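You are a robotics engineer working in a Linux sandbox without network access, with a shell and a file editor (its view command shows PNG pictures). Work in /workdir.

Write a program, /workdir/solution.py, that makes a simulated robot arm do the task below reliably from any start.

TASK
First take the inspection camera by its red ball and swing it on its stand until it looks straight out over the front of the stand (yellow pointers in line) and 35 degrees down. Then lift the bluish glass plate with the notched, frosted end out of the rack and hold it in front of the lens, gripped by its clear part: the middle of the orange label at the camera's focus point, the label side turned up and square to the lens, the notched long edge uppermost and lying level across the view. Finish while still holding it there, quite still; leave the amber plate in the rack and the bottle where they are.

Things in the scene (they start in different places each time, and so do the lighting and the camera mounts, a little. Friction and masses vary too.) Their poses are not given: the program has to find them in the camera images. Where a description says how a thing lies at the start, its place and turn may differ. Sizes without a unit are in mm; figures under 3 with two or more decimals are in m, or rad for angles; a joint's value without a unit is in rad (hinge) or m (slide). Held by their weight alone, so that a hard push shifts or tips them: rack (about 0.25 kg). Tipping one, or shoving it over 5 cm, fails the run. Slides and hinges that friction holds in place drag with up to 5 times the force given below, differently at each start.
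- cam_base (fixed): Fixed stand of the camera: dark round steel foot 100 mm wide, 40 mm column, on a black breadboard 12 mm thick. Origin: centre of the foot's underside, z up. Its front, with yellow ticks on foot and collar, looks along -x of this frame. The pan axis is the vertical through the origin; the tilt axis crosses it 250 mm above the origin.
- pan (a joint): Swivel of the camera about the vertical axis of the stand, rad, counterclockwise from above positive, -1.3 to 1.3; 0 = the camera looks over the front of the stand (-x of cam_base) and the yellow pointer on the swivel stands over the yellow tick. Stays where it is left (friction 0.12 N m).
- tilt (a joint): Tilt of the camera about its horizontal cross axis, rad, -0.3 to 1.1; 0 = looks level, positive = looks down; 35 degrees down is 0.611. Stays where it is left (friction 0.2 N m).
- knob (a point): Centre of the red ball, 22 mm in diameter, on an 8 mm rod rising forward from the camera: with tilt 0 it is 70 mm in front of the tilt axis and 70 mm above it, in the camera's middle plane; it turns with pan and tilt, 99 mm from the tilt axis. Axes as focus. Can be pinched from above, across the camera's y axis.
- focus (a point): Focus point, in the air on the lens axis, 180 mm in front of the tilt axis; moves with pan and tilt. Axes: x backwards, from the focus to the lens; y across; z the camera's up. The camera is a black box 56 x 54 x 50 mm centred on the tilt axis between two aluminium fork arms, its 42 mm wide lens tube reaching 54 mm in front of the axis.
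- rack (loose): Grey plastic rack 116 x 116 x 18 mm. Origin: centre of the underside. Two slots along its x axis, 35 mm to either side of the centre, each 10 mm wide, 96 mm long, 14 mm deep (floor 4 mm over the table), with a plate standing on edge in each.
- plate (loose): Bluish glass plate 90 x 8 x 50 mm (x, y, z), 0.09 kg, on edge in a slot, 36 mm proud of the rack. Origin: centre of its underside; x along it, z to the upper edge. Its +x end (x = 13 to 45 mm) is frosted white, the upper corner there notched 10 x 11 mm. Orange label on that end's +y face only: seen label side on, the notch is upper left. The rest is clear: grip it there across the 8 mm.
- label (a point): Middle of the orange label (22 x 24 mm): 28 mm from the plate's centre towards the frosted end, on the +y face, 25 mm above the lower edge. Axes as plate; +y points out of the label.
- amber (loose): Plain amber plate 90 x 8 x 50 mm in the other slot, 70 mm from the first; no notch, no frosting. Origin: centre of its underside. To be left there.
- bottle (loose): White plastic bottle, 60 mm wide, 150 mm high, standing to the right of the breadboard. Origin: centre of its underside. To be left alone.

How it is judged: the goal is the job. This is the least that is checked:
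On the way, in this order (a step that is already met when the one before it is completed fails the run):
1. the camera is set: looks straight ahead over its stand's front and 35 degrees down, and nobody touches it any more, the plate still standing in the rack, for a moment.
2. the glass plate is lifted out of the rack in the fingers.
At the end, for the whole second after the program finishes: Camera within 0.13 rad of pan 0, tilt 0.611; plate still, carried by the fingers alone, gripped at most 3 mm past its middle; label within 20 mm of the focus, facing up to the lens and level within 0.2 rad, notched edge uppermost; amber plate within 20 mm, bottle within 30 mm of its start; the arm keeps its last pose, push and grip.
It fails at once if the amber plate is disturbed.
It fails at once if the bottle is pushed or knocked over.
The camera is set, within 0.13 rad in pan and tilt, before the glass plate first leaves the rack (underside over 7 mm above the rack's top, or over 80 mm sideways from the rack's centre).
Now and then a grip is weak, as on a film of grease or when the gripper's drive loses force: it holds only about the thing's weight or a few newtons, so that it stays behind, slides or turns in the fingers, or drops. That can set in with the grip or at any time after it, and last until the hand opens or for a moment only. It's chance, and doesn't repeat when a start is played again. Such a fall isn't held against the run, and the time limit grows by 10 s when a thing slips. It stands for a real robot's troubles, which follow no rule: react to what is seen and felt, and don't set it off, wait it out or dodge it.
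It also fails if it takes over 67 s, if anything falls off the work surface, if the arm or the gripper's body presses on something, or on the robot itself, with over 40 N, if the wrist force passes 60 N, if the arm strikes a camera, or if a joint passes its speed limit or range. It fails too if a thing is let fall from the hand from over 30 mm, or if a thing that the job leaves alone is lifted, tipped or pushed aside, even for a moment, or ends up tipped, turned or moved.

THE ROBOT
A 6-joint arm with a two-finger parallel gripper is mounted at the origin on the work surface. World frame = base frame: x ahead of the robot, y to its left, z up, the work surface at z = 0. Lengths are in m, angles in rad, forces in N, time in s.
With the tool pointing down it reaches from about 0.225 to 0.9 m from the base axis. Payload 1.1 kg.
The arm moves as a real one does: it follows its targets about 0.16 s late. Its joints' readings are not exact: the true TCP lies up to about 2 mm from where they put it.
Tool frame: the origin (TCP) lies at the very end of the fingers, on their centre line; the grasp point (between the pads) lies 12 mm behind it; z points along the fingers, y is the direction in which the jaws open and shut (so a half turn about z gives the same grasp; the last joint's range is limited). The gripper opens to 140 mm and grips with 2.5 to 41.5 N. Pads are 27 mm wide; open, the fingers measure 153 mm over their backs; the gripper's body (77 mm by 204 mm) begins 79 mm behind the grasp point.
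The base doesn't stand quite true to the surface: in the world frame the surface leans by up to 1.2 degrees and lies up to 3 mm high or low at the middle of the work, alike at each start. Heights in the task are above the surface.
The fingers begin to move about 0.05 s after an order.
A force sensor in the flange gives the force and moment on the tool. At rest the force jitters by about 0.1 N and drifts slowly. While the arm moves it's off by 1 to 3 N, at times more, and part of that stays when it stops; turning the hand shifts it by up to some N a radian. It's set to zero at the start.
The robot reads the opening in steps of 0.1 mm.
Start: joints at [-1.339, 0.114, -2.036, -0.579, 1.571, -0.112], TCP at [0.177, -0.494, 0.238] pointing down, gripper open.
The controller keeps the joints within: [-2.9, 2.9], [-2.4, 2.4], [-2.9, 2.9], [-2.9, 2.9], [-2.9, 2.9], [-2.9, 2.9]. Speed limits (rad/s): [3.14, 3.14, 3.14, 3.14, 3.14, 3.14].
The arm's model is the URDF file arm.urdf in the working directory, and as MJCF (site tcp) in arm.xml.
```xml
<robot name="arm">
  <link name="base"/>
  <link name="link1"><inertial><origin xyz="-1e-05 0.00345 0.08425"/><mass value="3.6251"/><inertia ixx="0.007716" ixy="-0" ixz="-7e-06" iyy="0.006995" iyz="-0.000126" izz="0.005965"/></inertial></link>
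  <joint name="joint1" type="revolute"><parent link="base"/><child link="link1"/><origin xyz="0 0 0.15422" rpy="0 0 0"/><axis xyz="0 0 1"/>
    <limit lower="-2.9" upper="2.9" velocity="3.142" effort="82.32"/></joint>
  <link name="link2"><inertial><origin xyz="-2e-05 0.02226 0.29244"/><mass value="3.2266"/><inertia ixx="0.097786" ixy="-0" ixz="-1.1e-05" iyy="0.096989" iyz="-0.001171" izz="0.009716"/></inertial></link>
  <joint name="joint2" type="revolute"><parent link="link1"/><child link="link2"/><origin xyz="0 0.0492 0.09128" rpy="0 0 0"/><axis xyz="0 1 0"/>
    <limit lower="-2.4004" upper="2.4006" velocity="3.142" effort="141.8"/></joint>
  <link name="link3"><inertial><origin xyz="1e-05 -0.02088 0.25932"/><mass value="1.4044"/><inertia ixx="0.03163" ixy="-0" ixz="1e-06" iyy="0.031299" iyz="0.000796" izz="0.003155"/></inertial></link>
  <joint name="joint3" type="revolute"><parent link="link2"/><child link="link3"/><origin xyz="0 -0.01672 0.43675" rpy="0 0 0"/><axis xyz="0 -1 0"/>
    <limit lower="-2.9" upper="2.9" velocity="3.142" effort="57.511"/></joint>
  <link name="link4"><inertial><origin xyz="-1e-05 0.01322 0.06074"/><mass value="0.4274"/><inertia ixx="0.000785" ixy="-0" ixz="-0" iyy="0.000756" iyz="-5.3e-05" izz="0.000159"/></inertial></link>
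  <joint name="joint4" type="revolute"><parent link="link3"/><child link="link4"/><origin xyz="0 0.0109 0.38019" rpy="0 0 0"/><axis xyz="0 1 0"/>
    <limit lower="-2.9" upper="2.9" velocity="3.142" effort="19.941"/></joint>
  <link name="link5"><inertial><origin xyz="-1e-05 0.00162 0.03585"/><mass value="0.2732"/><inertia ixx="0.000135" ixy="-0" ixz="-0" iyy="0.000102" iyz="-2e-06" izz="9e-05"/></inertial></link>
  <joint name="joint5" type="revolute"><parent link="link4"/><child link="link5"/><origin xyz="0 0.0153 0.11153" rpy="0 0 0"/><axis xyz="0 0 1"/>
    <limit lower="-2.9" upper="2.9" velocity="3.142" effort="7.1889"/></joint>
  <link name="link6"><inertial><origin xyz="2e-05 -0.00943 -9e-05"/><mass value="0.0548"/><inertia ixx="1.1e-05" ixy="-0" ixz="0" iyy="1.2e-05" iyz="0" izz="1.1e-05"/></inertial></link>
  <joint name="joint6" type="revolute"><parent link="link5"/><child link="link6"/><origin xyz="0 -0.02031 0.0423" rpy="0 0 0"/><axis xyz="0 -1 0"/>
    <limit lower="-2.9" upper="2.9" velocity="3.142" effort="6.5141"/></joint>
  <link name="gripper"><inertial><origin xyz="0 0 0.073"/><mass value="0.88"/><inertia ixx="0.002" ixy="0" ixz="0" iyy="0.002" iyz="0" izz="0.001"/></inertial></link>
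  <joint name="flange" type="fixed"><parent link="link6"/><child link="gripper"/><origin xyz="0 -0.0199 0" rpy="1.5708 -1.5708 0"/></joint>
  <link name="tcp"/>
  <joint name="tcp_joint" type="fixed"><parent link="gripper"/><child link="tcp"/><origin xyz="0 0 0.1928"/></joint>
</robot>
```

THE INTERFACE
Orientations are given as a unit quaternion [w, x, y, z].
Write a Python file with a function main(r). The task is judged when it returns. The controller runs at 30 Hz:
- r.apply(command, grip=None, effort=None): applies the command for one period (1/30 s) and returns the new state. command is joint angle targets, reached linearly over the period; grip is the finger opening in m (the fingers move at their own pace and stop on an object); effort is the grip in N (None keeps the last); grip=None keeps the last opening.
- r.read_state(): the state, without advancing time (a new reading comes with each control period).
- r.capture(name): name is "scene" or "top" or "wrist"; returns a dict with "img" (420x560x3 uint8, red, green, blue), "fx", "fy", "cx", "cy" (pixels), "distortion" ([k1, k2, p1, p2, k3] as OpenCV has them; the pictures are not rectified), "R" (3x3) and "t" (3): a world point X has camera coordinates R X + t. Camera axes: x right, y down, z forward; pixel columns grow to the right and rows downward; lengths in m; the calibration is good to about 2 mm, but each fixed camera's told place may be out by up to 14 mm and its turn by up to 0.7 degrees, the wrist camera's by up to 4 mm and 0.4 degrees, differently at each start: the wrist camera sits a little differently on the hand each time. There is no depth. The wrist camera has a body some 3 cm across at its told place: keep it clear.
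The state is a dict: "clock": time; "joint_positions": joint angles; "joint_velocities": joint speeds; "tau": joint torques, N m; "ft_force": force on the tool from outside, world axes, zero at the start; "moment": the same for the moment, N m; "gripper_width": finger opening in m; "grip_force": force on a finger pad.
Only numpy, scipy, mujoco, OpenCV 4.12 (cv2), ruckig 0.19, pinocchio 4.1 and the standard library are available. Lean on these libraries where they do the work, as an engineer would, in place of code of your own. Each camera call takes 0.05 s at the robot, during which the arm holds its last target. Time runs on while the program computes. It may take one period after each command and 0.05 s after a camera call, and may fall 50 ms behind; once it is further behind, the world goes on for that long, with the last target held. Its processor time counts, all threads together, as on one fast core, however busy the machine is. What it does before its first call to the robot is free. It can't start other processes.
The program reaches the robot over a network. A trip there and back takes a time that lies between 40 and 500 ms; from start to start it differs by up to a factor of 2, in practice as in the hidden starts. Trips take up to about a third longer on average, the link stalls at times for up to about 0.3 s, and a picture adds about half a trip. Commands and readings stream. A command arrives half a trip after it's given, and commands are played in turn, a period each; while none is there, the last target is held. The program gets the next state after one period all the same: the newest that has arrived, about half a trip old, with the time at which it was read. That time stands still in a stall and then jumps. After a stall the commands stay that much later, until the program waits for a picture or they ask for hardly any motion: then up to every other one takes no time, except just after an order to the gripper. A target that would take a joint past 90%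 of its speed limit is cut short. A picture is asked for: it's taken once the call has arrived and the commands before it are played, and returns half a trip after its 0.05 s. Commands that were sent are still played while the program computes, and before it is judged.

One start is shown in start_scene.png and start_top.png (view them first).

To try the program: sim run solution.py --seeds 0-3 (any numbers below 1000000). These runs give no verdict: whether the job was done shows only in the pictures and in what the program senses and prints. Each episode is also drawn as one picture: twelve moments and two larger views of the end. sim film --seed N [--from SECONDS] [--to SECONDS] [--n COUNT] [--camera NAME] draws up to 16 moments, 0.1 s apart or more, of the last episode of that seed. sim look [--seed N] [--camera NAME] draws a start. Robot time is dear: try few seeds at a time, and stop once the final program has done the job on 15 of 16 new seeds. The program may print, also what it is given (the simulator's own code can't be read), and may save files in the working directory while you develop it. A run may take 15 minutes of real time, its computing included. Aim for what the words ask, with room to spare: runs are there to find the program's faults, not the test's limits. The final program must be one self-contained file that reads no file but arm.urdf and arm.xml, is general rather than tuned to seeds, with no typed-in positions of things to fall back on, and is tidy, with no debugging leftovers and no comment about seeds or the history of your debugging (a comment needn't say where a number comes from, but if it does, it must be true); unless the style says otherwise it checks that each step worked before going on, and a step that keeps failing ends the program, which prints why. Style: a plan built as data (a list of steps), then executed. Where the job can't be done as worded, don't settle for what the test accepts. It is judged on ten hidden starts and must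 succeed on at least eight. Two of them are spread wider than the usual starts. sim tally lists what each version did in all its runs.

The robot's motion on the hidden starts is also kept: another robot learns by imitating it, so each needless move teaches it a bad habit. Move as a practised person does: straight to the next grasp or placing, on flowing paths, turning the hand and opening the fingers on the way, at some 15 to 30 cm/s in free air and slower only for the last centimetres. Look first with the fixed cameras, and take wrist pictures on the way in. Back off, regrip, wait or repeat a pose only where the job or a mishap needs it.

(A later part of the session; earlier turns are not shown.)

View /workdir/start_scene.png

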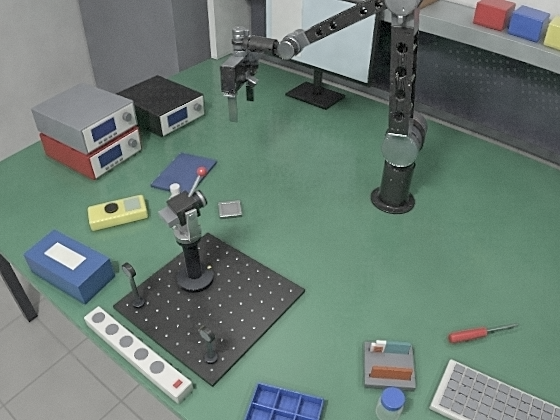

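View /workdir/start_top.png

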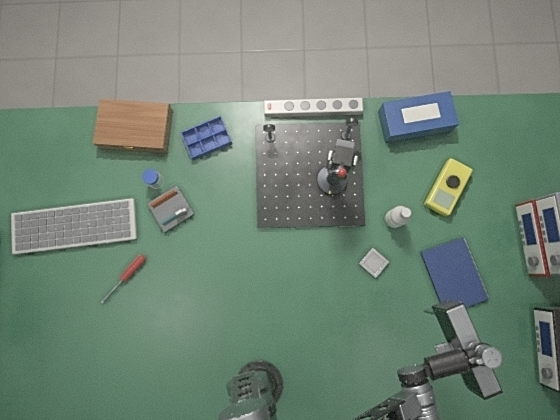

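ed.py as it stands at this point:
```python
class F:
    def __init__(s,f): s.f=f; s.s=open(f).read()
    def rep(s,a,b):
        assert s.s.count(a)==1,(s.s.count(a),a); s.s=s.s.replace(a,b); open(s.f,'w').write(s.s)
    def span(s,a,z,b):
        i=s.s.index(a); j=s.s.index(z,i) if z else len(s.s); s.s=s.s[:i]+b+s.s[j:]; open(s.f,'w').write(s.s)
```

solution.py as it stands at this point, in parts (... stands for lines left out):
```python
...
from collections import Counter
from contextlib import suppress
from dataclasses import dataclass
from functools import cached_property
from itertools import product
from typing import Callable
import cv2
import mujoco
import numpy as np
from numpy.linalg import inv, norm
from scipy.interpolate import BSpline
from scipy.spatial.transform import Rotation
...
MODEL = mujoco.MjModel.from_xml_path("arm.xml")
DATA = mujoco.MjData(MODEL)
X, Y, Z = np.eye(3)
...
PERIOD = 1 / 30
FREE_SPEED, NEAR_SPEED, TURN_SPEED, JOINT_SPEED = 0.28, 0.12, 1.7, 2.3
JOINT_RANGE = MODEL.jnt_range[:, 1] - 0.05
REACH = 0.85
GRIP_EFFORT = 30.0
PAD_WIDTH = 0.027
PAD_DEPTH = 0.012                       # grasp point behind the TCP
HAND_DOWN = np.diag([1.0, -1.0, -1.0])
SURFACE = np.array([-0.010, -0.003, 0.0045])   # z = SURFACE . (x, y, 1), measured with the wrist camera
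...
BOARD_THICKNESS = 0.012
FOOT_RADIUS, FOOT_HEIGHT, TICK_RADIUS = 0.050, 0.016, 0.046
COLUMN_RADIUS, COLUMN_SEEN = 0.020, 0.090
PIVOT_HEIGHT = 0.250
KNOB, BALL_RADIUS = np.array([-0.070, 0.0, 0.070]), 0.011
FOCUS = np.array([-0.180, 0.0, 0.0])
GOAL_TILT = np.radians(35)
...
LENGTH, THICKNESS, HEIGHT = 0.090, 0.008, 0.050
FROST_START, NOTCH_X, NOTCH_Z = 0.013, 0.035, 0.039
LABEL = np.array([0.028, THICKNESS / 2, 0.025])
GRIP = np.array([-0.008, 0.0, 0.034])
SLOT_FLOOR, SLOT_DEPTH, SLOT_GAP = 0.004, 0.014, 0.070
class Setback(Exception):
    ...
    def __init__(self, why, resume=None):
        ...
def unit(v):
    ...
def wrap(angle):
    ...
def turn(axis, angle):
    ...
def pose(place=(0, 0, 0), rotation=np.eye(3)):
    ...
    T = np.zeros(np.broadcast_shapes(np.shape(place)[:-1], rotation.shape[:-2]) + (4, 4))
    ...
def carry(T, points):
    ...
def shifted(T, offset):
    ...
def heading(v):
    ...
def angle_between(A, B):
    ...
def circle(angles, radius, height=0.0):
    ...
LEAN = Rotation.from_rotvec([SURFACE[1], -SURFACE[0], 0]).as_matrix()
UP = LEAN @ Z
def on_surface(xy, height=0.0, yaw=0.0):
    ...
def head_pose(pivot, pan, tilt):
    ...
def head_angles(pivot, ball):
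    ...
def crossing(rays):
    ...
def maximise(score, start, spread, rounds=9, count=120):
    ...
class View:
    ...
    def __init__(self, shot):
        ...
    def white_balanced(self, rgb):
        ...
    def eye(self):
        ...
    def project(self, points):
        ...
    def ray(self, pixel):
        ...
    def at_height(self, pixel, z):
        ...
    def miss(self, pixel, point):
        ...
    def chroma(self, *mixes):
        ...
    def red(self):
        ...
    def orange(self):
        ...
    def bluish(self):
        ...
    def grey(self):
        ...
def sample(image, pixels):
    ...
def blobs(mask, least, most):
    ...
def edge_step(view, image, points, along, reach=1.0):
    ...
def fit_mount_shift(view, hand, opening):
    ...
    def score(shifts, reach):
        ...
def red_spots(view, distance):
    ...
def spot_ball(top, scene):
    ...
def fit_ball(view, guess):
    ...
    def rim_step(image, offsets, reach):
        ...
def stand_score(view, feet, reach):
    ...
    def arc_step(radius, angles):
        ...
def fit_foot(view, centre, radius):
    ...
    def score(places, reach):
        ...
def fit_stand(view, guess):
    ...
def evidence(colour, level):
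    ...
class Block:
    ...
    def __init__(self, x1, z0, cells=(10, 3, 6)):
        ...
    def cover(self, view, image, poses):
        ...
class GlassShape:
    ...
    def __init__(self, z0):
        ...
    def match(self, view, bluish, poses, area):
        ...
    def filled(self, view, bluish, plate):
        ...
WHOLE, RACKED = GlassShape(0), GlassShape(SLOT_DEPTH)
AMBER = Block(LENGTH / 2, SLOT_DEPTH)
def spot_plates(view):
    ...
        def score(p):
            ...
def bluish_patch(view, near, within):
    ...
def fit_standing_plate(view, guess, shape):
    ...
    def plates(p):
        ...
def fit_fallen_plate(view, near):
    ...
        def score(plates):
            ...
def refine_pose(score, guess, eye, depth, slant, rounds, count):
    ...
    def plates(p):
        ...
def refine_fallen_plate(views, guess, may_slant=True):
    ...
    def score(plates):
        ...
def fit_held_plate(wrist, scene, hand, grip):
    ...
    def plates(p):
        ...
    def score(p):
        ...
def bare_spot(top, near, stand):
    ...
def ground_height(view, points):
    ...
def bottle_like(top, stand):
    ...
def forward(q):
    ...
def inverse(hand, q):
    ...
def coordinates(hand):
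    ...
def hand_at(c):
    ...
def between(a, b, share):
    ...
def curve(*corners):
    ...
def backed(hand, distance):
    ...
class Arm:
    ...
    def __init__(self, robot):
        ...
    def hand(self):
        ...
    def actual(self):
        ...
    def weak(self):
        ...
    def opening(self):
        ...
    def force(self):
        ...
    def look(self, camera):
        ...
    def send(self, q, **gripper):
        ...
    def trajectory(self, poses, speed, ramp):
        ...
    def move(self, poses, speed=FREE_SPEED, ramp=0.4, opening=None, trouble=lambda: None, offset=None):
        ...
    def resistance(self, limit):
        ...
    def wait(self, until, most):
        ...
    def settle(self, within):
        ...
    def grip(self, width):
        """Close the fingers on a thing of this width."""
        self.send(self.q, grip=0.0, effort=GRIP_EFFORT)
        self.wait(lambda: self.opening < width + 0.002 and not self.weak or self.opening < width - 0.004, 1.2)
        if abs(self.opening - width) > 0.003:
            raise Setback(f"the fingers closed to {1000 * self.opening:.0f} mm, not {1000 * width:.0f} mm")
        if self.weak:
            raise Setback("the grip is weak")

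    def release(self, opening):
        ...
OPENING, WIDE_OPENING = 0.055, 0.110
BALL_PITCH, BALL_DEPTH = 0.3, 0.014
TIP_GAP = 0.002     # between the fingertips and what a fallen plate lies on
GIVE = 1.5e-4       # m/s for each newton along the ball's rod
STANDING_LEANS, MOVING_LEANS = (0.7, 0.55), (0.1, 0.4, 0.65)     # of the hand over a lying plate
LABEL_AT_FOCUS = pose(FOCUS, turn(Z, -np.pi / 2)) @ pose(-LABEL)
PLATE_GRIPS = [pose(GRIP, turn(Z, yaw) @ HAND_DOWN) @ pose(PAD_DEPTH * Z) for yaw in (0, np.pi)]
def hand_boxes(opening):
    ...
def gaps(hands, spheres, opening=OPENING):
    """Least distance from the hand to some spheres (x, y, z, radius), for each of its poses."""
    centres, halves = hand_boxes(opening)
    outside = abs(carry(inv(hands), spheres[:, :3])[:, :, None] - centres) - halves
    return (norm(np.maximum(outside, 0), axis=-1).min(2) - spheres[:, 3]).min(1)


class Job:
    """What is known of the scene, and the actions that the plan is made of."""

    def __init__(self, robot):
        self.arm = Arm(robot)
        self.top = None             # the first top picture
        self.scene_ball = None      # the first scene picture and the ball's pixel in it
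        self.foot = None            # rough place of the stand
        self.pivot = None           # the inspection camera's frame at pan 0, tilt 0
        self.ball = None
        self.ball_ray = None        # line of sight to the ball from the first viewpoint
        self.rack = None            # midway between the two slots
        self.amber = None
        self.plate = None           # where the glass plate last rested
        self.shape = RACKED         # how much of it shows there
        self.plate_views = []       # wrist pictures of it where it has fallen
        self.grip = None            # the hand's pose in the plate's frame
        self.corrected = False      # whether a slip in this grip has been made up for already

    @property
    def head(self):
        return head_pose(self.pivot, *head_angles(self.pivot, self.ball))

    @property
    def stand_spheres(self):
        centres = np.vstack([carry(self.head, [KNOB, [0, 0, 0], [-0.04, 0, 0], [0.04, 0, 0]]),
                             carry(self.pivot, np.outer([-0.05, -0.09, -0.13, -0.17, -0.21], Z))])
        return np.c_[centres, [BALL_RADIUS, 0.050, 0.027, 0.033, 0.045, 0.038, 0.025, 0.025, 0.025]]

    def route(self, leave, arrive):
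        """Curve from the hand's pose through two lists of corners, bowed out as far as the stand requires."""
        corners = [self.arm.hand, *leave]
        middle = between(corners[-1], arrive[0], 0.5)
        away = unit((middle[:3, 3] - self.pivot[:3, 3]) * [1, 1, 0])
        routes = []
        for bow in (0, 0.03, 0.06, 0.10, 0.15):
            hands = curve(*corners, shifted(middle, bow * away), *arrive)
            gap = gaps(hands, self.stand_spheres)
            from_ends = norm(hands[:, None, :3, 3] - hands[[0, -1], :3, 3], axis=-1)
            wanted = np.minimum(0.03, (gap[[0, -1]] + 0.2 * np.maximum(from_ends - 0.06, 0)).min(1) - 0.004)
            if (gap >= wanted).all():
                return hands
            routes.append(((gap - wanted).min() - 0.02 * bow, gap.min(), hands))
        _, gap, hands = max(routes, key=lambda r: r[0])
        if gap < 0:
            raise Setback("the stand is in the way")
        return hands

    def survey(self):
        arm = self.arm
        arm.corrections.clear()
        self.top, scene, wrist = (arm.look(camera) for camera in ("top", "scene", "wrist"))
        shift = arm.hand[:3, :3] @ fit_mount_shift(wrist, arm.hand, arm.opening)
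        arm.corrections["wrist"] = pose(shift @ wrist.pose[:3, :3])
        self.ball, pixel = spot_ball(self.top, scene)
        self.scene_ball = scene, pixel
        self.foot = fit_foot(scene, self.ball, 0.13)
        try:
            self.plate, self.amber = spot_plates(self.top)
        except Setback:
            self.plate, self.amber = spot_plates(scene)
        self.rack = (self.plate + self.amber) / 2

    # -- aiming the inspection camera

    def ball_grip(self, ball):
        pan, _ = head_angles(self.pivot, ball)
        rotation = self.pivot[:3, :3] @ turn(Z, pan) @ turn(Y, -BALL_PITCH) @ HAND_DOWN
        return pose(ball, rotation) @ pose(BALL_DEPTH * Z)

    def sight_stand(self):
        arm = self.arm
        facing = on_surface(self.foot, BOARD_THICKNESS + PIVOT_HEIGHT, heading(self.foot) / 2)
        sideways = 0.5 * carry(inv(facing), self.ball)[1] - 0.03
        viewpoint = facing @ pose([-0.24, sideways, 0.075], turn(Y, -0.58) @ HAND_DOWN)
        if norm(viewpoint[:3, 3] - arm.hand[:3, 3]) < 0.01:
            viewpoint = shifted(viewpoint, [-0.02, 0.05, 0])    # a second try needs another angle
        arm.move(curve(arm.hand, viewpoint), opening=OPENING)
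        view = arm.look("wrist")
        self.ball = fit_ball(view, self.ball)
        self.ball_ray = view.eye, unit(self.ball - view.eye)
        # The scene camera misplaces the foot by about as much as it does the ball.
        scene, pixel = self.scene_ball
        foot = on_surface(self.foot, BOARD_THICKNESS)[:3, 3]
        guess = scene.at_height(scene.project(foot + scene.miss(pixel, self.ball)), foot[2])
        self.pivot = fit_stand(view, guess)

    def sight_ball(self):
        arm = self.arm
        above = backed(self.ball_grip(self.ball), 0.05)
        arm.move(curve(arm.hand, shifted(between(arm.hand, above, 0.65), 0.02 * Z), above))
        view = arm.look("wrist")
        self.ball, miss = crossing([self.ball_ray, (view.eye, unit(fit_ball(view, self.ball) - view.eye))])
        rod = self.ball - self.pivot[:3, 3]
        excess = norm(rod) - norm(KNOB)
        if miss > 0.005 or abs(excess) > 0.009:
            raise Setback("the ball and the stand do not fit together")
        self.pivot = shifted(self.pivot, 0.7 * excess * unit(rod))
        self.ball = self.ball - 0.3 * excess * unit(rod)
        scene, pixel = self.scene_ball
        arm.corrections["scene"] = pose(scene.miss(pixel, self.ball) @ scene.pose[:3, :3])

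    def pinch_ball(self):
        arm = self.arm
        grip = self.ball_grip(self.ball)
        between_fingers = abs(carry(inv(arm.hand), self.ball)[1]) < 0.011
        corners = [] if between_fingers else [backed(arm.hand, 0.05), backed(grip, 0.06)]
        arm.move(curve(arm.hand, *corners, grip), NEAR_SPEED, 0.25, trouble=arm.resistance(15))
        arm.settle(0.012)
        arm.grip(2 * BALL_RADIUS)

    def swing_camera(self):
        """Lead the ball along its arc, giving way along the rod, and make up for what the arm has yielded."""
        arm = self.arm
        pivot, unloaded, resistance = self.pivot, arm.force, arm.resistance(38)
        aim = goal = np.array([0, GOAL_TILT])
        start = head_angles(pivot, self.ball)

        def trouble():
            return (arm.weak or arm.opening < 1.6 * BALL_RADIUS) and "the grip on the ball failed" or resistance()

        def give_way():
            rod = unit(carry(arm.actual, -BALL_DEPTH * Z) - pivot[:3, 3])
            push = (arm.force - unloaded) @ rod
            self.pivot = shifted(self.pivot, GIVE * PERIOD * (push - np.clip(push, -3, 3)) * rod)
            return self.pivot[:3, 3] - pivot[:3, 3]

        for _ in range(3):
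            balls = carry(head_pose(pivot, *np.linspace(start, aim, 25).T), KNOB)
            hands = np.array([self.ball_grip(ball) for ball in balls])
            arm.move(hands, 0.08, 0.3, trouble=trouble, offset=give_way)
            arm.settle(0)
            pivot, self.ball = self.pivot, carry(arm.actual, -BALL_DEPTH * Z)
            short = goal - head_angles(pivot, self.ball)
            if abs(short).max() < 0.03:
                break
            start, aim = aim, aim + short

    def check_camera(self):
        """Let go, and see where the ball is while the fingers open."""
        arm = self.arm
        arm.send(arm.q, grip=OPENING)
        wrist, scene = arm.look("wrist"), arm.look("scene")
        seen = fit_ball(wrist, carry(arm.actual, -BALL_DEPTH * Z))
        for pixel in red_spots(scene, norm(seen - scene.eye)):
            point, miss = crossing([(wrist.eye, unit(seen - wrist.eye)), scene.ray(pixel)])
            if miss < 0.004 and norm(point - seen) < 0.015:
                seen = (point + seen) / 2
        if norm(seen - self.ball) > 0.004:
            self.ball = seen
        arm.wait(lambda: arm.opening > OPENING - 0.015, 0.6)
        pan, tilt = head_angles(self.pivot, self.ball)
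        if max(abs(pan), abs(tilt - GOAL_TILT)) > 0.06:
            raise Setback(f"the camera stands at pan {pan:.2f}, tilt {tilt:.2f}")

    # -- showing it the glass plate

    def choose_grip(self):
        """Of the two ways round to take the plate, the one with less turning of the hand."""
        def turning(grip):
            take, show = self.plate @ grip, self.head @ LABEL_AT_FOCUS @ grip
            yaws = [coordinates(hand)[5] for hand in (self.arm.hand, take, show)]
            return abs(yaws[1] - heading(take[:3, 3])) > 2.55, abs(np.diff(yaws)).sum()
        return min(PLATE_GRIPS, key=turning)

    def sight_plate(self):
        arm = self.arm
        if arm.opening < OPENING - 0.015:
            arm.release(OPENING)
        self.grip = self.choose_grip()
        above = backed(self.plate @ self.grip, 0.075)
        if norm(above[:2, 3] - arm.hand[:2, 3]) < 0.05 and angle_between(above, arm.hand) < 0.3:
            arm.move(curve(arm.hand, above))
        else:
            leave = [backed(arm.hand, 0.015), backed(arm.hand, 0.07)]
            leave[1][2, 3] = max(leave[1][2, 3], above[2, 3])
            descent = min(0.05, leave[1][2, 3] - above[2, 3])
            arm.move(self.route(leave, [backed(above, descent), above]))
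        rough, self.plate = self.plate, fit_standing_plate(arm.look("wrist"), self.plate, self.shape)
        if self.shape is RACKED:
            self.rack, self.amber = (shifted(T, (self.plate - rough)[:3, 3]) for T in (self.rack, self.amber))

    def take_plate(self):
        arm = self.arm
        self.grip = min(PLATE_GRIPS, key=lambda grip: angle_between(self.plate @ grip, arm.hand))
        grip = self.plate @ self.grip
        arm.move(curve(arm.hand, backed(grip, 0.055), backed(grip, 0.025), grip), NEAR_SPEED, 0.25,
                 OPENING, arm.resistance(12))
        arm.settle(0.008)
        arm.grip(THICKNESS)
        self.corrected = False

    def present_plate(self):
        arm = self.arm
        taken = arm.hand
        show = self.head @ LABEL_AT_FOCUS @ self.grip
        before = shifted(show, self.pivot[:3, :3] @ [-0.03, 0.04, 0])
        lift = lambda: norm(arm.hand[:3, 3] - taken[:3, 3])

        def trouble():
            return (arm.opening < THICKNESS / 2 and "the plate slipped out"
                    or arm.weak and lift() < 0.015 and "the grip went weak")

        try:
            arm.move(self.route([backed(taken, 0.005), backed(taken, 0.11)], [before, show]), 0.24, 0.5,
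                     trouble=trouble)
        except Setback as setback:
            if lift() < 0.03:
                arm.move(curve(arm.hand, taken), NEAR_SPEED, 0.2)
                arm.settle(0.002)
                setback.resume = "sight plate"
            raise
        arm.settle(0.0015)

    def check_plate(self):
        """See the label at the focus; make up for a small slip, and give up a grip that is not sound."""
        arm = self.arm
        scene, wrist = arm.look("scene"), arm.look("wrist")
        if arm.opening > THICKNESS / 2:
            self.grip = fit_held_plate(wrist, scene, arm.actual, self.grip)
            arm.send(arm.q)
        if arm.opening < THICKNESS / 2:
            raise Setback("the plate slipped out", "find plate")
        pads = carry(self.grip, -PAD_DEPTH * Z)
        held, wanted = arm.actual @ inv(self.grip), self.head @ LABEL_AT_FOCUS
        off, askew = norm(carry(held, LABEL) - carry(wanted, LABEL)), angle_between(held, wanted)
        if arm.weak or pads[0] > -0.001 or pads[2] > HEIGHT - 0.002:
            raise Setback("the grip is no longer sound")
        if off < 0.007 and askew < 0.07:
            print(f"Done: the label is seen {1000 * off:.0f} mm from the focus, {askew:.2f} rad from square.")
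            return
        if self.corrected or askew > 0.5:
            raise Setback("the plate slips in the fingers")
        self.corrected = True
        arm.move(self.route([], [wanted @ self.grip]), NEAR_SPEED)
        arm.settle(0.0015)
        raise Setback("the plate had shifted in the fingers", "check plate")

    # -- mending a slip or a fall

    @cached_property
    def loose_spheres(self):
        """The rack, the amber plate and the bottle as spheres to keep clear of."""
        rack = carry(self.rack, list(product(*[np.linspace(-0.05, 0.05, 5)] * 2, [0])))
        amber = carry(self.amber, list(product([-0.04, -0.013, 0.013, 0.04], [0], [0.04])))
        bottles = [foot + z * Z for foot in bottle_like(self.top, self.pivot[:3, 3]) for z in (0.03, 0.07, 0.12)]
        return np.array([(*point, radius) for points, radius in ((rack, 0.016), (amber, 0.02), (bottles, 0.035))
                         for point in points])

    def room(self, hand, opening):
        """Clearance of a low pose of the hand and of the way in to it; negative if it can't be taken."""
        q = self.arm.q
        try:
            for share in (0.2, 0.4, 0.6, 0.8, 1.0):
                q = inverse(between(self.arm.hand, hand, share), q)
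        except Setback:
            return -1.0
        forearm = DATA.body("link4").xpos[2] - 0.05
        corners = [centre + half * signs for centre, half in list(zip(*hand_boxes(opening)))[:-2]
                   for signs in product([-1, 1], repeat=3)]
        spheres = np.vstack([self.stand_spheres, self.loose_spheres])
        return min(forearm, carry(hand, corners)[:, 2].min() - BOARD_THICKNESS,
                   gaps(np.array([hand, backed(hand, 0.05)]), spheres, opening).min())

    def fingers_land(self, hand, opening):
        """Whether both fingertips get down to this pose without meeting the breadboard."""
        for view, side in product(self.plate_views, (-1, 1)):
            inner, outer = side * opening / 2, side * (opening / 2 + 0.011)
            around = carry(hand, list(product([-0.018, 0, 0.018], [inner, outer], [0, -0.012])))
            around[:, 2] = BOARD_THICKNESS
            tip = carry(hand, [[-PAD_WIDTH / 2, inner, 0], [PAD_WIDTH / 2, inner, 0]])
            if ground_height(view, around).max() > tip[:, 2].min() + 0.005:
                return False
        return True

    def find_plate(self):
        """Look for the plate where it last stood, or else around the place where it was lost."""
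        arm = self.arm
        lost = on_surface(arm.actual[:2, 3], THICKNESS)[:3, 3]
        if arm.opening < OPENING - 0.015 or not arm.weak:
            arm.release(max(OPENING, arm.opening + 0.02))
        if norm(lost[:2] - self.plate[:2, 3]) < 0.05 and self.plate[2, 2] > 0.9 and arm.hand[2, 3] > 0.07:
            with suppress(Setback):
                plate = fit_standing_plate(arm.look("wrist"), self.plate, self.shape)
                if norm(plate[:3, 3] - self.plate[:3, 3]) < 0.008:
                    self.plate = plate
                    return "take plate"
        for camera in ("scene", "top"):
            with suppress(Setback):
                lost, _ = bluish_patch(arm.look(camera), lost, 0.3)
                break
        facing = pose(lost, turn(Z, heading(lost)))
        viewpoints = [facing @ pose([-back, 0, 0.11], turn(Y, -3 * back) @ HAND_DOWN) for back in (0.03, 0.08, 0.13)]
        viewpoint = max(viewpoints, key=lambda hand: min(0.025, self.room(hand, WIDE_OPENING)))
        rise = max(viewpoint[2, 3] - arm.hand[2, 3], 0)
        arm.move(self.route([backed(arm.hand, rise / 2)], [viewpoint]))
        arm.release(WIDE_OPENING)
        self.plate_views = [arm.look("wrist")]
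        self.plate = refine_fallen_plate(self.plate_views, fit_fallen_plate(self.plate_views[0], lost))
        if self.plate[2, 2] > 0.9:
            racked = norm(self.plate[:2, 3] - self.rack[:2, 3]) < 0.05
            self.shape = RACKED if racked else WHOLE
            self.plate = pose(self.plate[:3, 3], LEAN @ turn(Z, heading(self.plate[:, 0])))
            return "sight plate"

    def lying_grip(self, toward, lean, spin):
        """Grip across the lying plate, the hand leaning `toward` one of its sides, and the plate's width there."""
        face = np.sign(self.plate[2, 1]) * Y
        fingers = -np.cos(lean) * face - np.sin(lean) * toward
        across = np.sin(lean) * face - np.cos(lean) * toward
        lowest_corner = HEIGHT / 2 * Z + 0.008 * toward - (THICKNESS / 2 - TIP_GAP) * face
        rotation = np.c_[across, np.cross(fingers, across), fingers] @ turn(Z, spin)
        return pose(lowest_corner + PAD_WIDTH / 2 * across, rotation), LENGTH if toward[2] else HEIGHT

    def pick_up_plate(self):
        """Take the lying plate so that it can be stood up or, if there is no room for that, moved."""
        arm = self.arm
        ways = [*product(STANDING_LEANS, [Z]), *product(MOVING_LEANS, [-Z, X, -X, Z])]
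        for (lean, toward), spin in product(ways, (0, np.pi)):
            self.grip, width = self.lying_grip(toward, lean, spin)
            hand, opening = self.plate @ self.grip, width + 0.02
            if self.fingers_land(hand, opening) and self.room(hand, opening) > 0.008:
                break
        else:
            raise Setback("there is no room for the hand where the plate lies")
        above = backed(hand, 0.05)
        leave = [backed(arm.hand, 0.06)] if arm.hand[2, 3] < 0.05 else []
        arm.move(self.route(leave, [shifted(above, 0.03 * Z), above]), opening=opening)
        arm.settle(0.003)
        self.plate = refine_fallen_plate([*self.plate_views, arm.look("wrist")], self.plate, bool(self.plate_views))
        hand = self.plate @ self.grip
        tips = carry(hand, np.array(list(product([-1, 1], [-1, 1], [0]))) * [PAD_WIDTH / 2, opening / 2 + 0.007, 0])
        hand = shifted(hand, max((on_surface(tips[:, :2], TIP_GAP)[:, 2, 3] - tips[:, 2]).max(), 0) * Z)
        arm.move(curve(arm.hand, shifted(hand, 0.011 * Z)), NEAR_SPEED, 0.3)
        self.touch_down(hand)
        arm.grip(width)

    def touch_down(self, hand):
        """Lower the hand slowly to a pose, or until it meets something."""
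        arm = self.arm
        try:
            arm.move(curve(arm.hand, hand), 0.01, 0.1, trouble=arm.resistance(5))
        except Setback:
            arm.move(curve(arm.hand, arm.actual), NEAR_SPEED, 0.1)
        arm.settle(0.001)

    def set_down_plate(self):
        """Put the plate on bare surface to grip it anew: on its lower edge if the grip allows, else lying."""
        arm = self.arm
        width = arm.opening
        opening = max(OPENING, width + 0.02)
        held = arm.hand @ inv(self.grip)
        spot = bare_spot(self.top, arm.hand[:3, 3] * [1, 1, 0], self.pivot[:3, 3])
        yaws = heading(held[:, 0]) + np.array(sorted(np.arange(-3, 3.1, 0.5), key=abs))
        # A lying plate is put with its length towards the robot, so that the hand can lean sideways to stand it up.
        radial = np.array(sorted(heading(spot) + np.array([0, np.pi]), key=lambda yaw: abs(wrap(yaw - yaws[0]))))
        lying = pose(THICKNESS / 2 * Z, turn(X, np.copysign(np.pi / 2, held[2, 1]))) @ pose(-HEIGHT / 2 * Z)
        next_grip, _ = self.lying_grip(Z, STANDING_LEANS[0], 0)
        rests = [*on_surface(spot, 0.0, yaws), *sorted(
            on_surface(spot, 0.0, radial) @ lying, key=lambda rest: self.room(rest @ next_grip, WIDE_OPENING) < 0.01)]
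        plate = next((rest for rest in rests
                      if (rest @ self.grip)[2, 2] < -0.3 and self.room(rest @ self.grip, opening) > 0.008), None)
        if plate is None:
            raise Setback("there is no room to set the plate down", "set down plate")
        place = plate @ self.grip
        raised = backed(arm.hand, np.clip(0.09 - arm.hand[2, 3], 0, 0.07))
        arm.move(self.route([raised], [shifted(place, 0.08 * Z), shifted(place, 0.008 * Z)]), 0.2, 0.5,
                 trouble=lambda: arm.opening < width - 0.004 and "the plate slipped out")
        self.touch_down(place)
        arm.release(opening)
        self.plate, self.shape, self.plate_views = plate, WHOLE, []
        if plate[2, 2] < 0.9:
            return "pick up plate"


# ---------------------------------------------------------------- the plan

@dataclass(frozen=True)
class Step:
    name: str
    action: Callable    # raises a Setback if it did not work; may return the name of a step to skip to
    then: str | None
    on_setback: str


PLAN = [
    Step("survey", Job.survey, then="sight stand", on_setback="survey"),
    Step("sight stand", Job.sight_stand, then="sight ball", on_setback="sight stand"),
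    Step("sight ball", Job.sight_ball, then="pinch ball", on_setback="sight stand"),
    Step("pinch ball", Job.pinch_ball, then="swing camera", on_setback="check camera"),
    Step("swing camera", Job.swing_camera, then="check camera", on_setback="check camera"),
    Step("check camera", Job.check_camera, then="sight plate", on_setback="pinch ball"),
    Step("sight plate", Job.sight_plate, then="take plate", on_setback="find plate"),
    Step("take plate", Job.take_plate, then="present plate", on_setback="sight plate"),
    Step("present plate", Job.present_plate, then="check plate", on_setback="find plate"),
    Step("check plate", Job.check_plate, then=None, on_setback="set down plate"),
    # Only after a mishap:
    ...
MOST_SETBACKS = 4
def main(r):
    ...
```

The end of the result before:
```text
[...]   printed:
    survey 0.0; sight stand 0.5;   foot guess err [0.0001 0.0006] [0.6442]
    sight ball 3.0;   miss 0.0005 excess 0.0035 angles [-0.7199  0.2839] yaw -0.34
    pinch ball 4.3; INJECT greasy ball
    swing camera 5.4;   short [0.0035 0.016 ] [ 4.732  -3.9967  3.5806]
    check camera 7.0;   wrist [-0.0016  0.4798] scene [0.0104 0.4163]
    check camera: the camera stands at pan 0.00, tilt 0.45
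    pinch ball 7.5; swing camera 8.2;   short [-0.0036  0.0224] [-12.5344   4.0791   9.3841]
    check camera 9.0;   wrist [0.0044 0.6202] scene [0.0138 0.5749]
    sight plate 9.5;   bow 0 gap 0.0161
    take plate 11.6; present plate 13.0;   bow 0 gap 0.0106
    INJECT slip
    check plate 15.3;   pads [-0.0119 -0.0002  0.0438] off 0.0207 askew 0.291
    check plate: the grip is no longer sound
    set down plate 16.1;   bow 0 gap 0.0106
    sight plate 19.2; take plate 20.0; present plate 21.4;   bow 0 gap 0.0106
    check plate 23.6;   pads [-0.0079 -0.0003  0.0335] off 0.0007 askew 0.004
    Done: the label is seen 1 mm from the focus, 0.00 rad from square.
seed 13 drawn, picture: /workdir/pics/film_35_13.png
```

```bash
cd /workdir; python - <<'E'
from ed import F
f=F('src/3_arm.py')
f.rep('self.opening < width + 0.002 and not self.weak or self.opening < width - 0.004, 1.2)','self.opening < width + 0.002, 1.5)\n        self.wait(lambda: not self.weak, 0.4)')
f=F('src/4_job.py')
f.rep('''        arm.move(curve(arm.hand, backed(grip, 0.055), backed(grip, 0.025), grip), NEAR_SPEED, 0.25,
                 OPENING, arm.resistance(12))
        arm.settle(0.008)
''','''        if norm(grip[:3, 3] - arm.hand[:3, 3]) > 0.001:
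            arm.move(curve(arm.hand, backed(grip, 0.055), backed(grip, 0.025), grip), NEAR_SPEED, 0.25,
                     OPENING, arm.resistance(12))
            arm.settle(0.008)
''')
f.rep('''                setback.resume = "sight plate"
''','''                arm.release(OPENING)
                setback.resume = "take plate" if self.shape is RACKED else "sight plate"
''')
E
cat src/[1-4]_*.py | grep -v '# DEV' > solution.py
cat > kin.py <<'E'
import solution as S, numpy as np, collections
from solution import *
np.set_printoptions(precision=3,suppress=True,linewidth=170)
class R:
    def __init__(s): s.q=np.array([-1.339,.114,-2.036,-.579,1.571,-.112]);s.w=.14;s.t=0;s.obj=.021;s.Q=[]
    def read_state(s): return dict(clock=s.t,joint_positions=s.q,joint_velocities=np.zeros(6),ft_force=np.zeros(3),gripper_width=s.w,grip_force=30)
    def apply(s,q,grip=None,effort=None):
        s.q=q;s.t+=1/30;s.Q.append(q)
        if grip is not None:s.w=max(grip,s.obj)
        return s.read_state()
class V:
    def __init__(s,h): s.eye=carry(h,[.085,.013,-.172]);s.pose=np.eye(4)
    miss=lambda s,*a:np.zeros(3); at_height=project=lambda s,*a:np.zeros(3)
Arm.look=lambda a,c:V(a.hand)
g=np.random.default_rng(1);out=[];bad=collections.Counter()
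for i in range(300):
    xy=g.uniform([.55,-.33],[.73,-.02]);yaw=heading(xy)+g.uniform(-.45,.45);pv=on_surface(xy,.262,yaw);pan,tilt=g.uniform([-1.1,-.25],[1.1,.45]);ball=carry(head_pose(pv,pan,tilt),KNOB)
    P=on_surface(g.uniform([.36,.1],[.67,.37]),.004,g.uniform(-3.14,3.14));A=P@pose(g.choice([-1,1])*.07*Y)
    if norm(P[:2,3]-xy)<.19: continue
    S.fit_stand=lambda *a:pv;S.fit_ball=lambda *a:ball;S.fit_standing_plate=lambda *a:P
    r=R();j=Job(r);j.foot=xy;j.ball=ball;j.plate=P;j.amber=A;j.rack=A;j.scene_ball=(V(np.eye(4)),0);row=[]
    try:
        for n in 'sight_stand sight_ball pinch_ball swing_camera sight_plate take_plate present_plate'.split():
            k=len(r.Q)
            if n=='sight_plate': r.w=.055;r.obj=.008
            getattr(j,n)();H=np.array([forward(q) for q in r.Q[k:]])
            if n!='swing_camera': row.append(gaps(H,j.stand_spheres).min())
        pts=carry(H@inv(j.grip),WHOLE.points);loc=carry(inv(A),pts.reshape(-1,3))
        row.append(norm(np.maximum(abs(loc-[0,0,.025])-[.045,.004,.025],0),axis=1).min())
        sp=j.stand_spheres;row.append((norm(pts.reshape(-1,1,3)-sp[:,:3],axis=2)-sp[:,3]).min())
        l=carry(inv(P),pts.reshape(-1,3));row.append(-abs(l[l[:,2]<.02,1]).max())
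        Q=np.array(r.Q);row+=[-abs(Q[:,5]).max(),-abs(np.diff(Q,axis=0)).max()*30,-r.t];out.append(row)
    except Setback as e: bad[n,str(e)]+=1;print(n,e,xy,round(yaw,2),round(pan,2),P[:2,3])
out=np.array(out);print(len(out),bad);print('gaps x6, amber, plate-stand, slot, q6, speed, time');print(np.percentile(out,[0,3,50],axis=0))
E
python kin.py
```

```text
present_plate the stand is in the way [ 0.692 -0.042] -0.37 0.85 [0.543 0.101]
299 Counter({('present_plate', 'the stand is in the way'): 1})
gaps x6, amber, plate-stand, slot, q6, speed, time
[[  0.133   0.026   0.016   0.012   0.035   0.011   0.05    0.066  -0.005  -2.421  -2.3   -12.433]
 [  0.135   0.028   0.016   0.014   0.093   0.011   0.053   0.099  -0.005  -2.271  -2.26  -12.071]
 [  0.161   0.034   0.016   0.016   0.279   0.011   0.062   0.099  -0.004  -1.697  -1.551 -10.7  ]]
```

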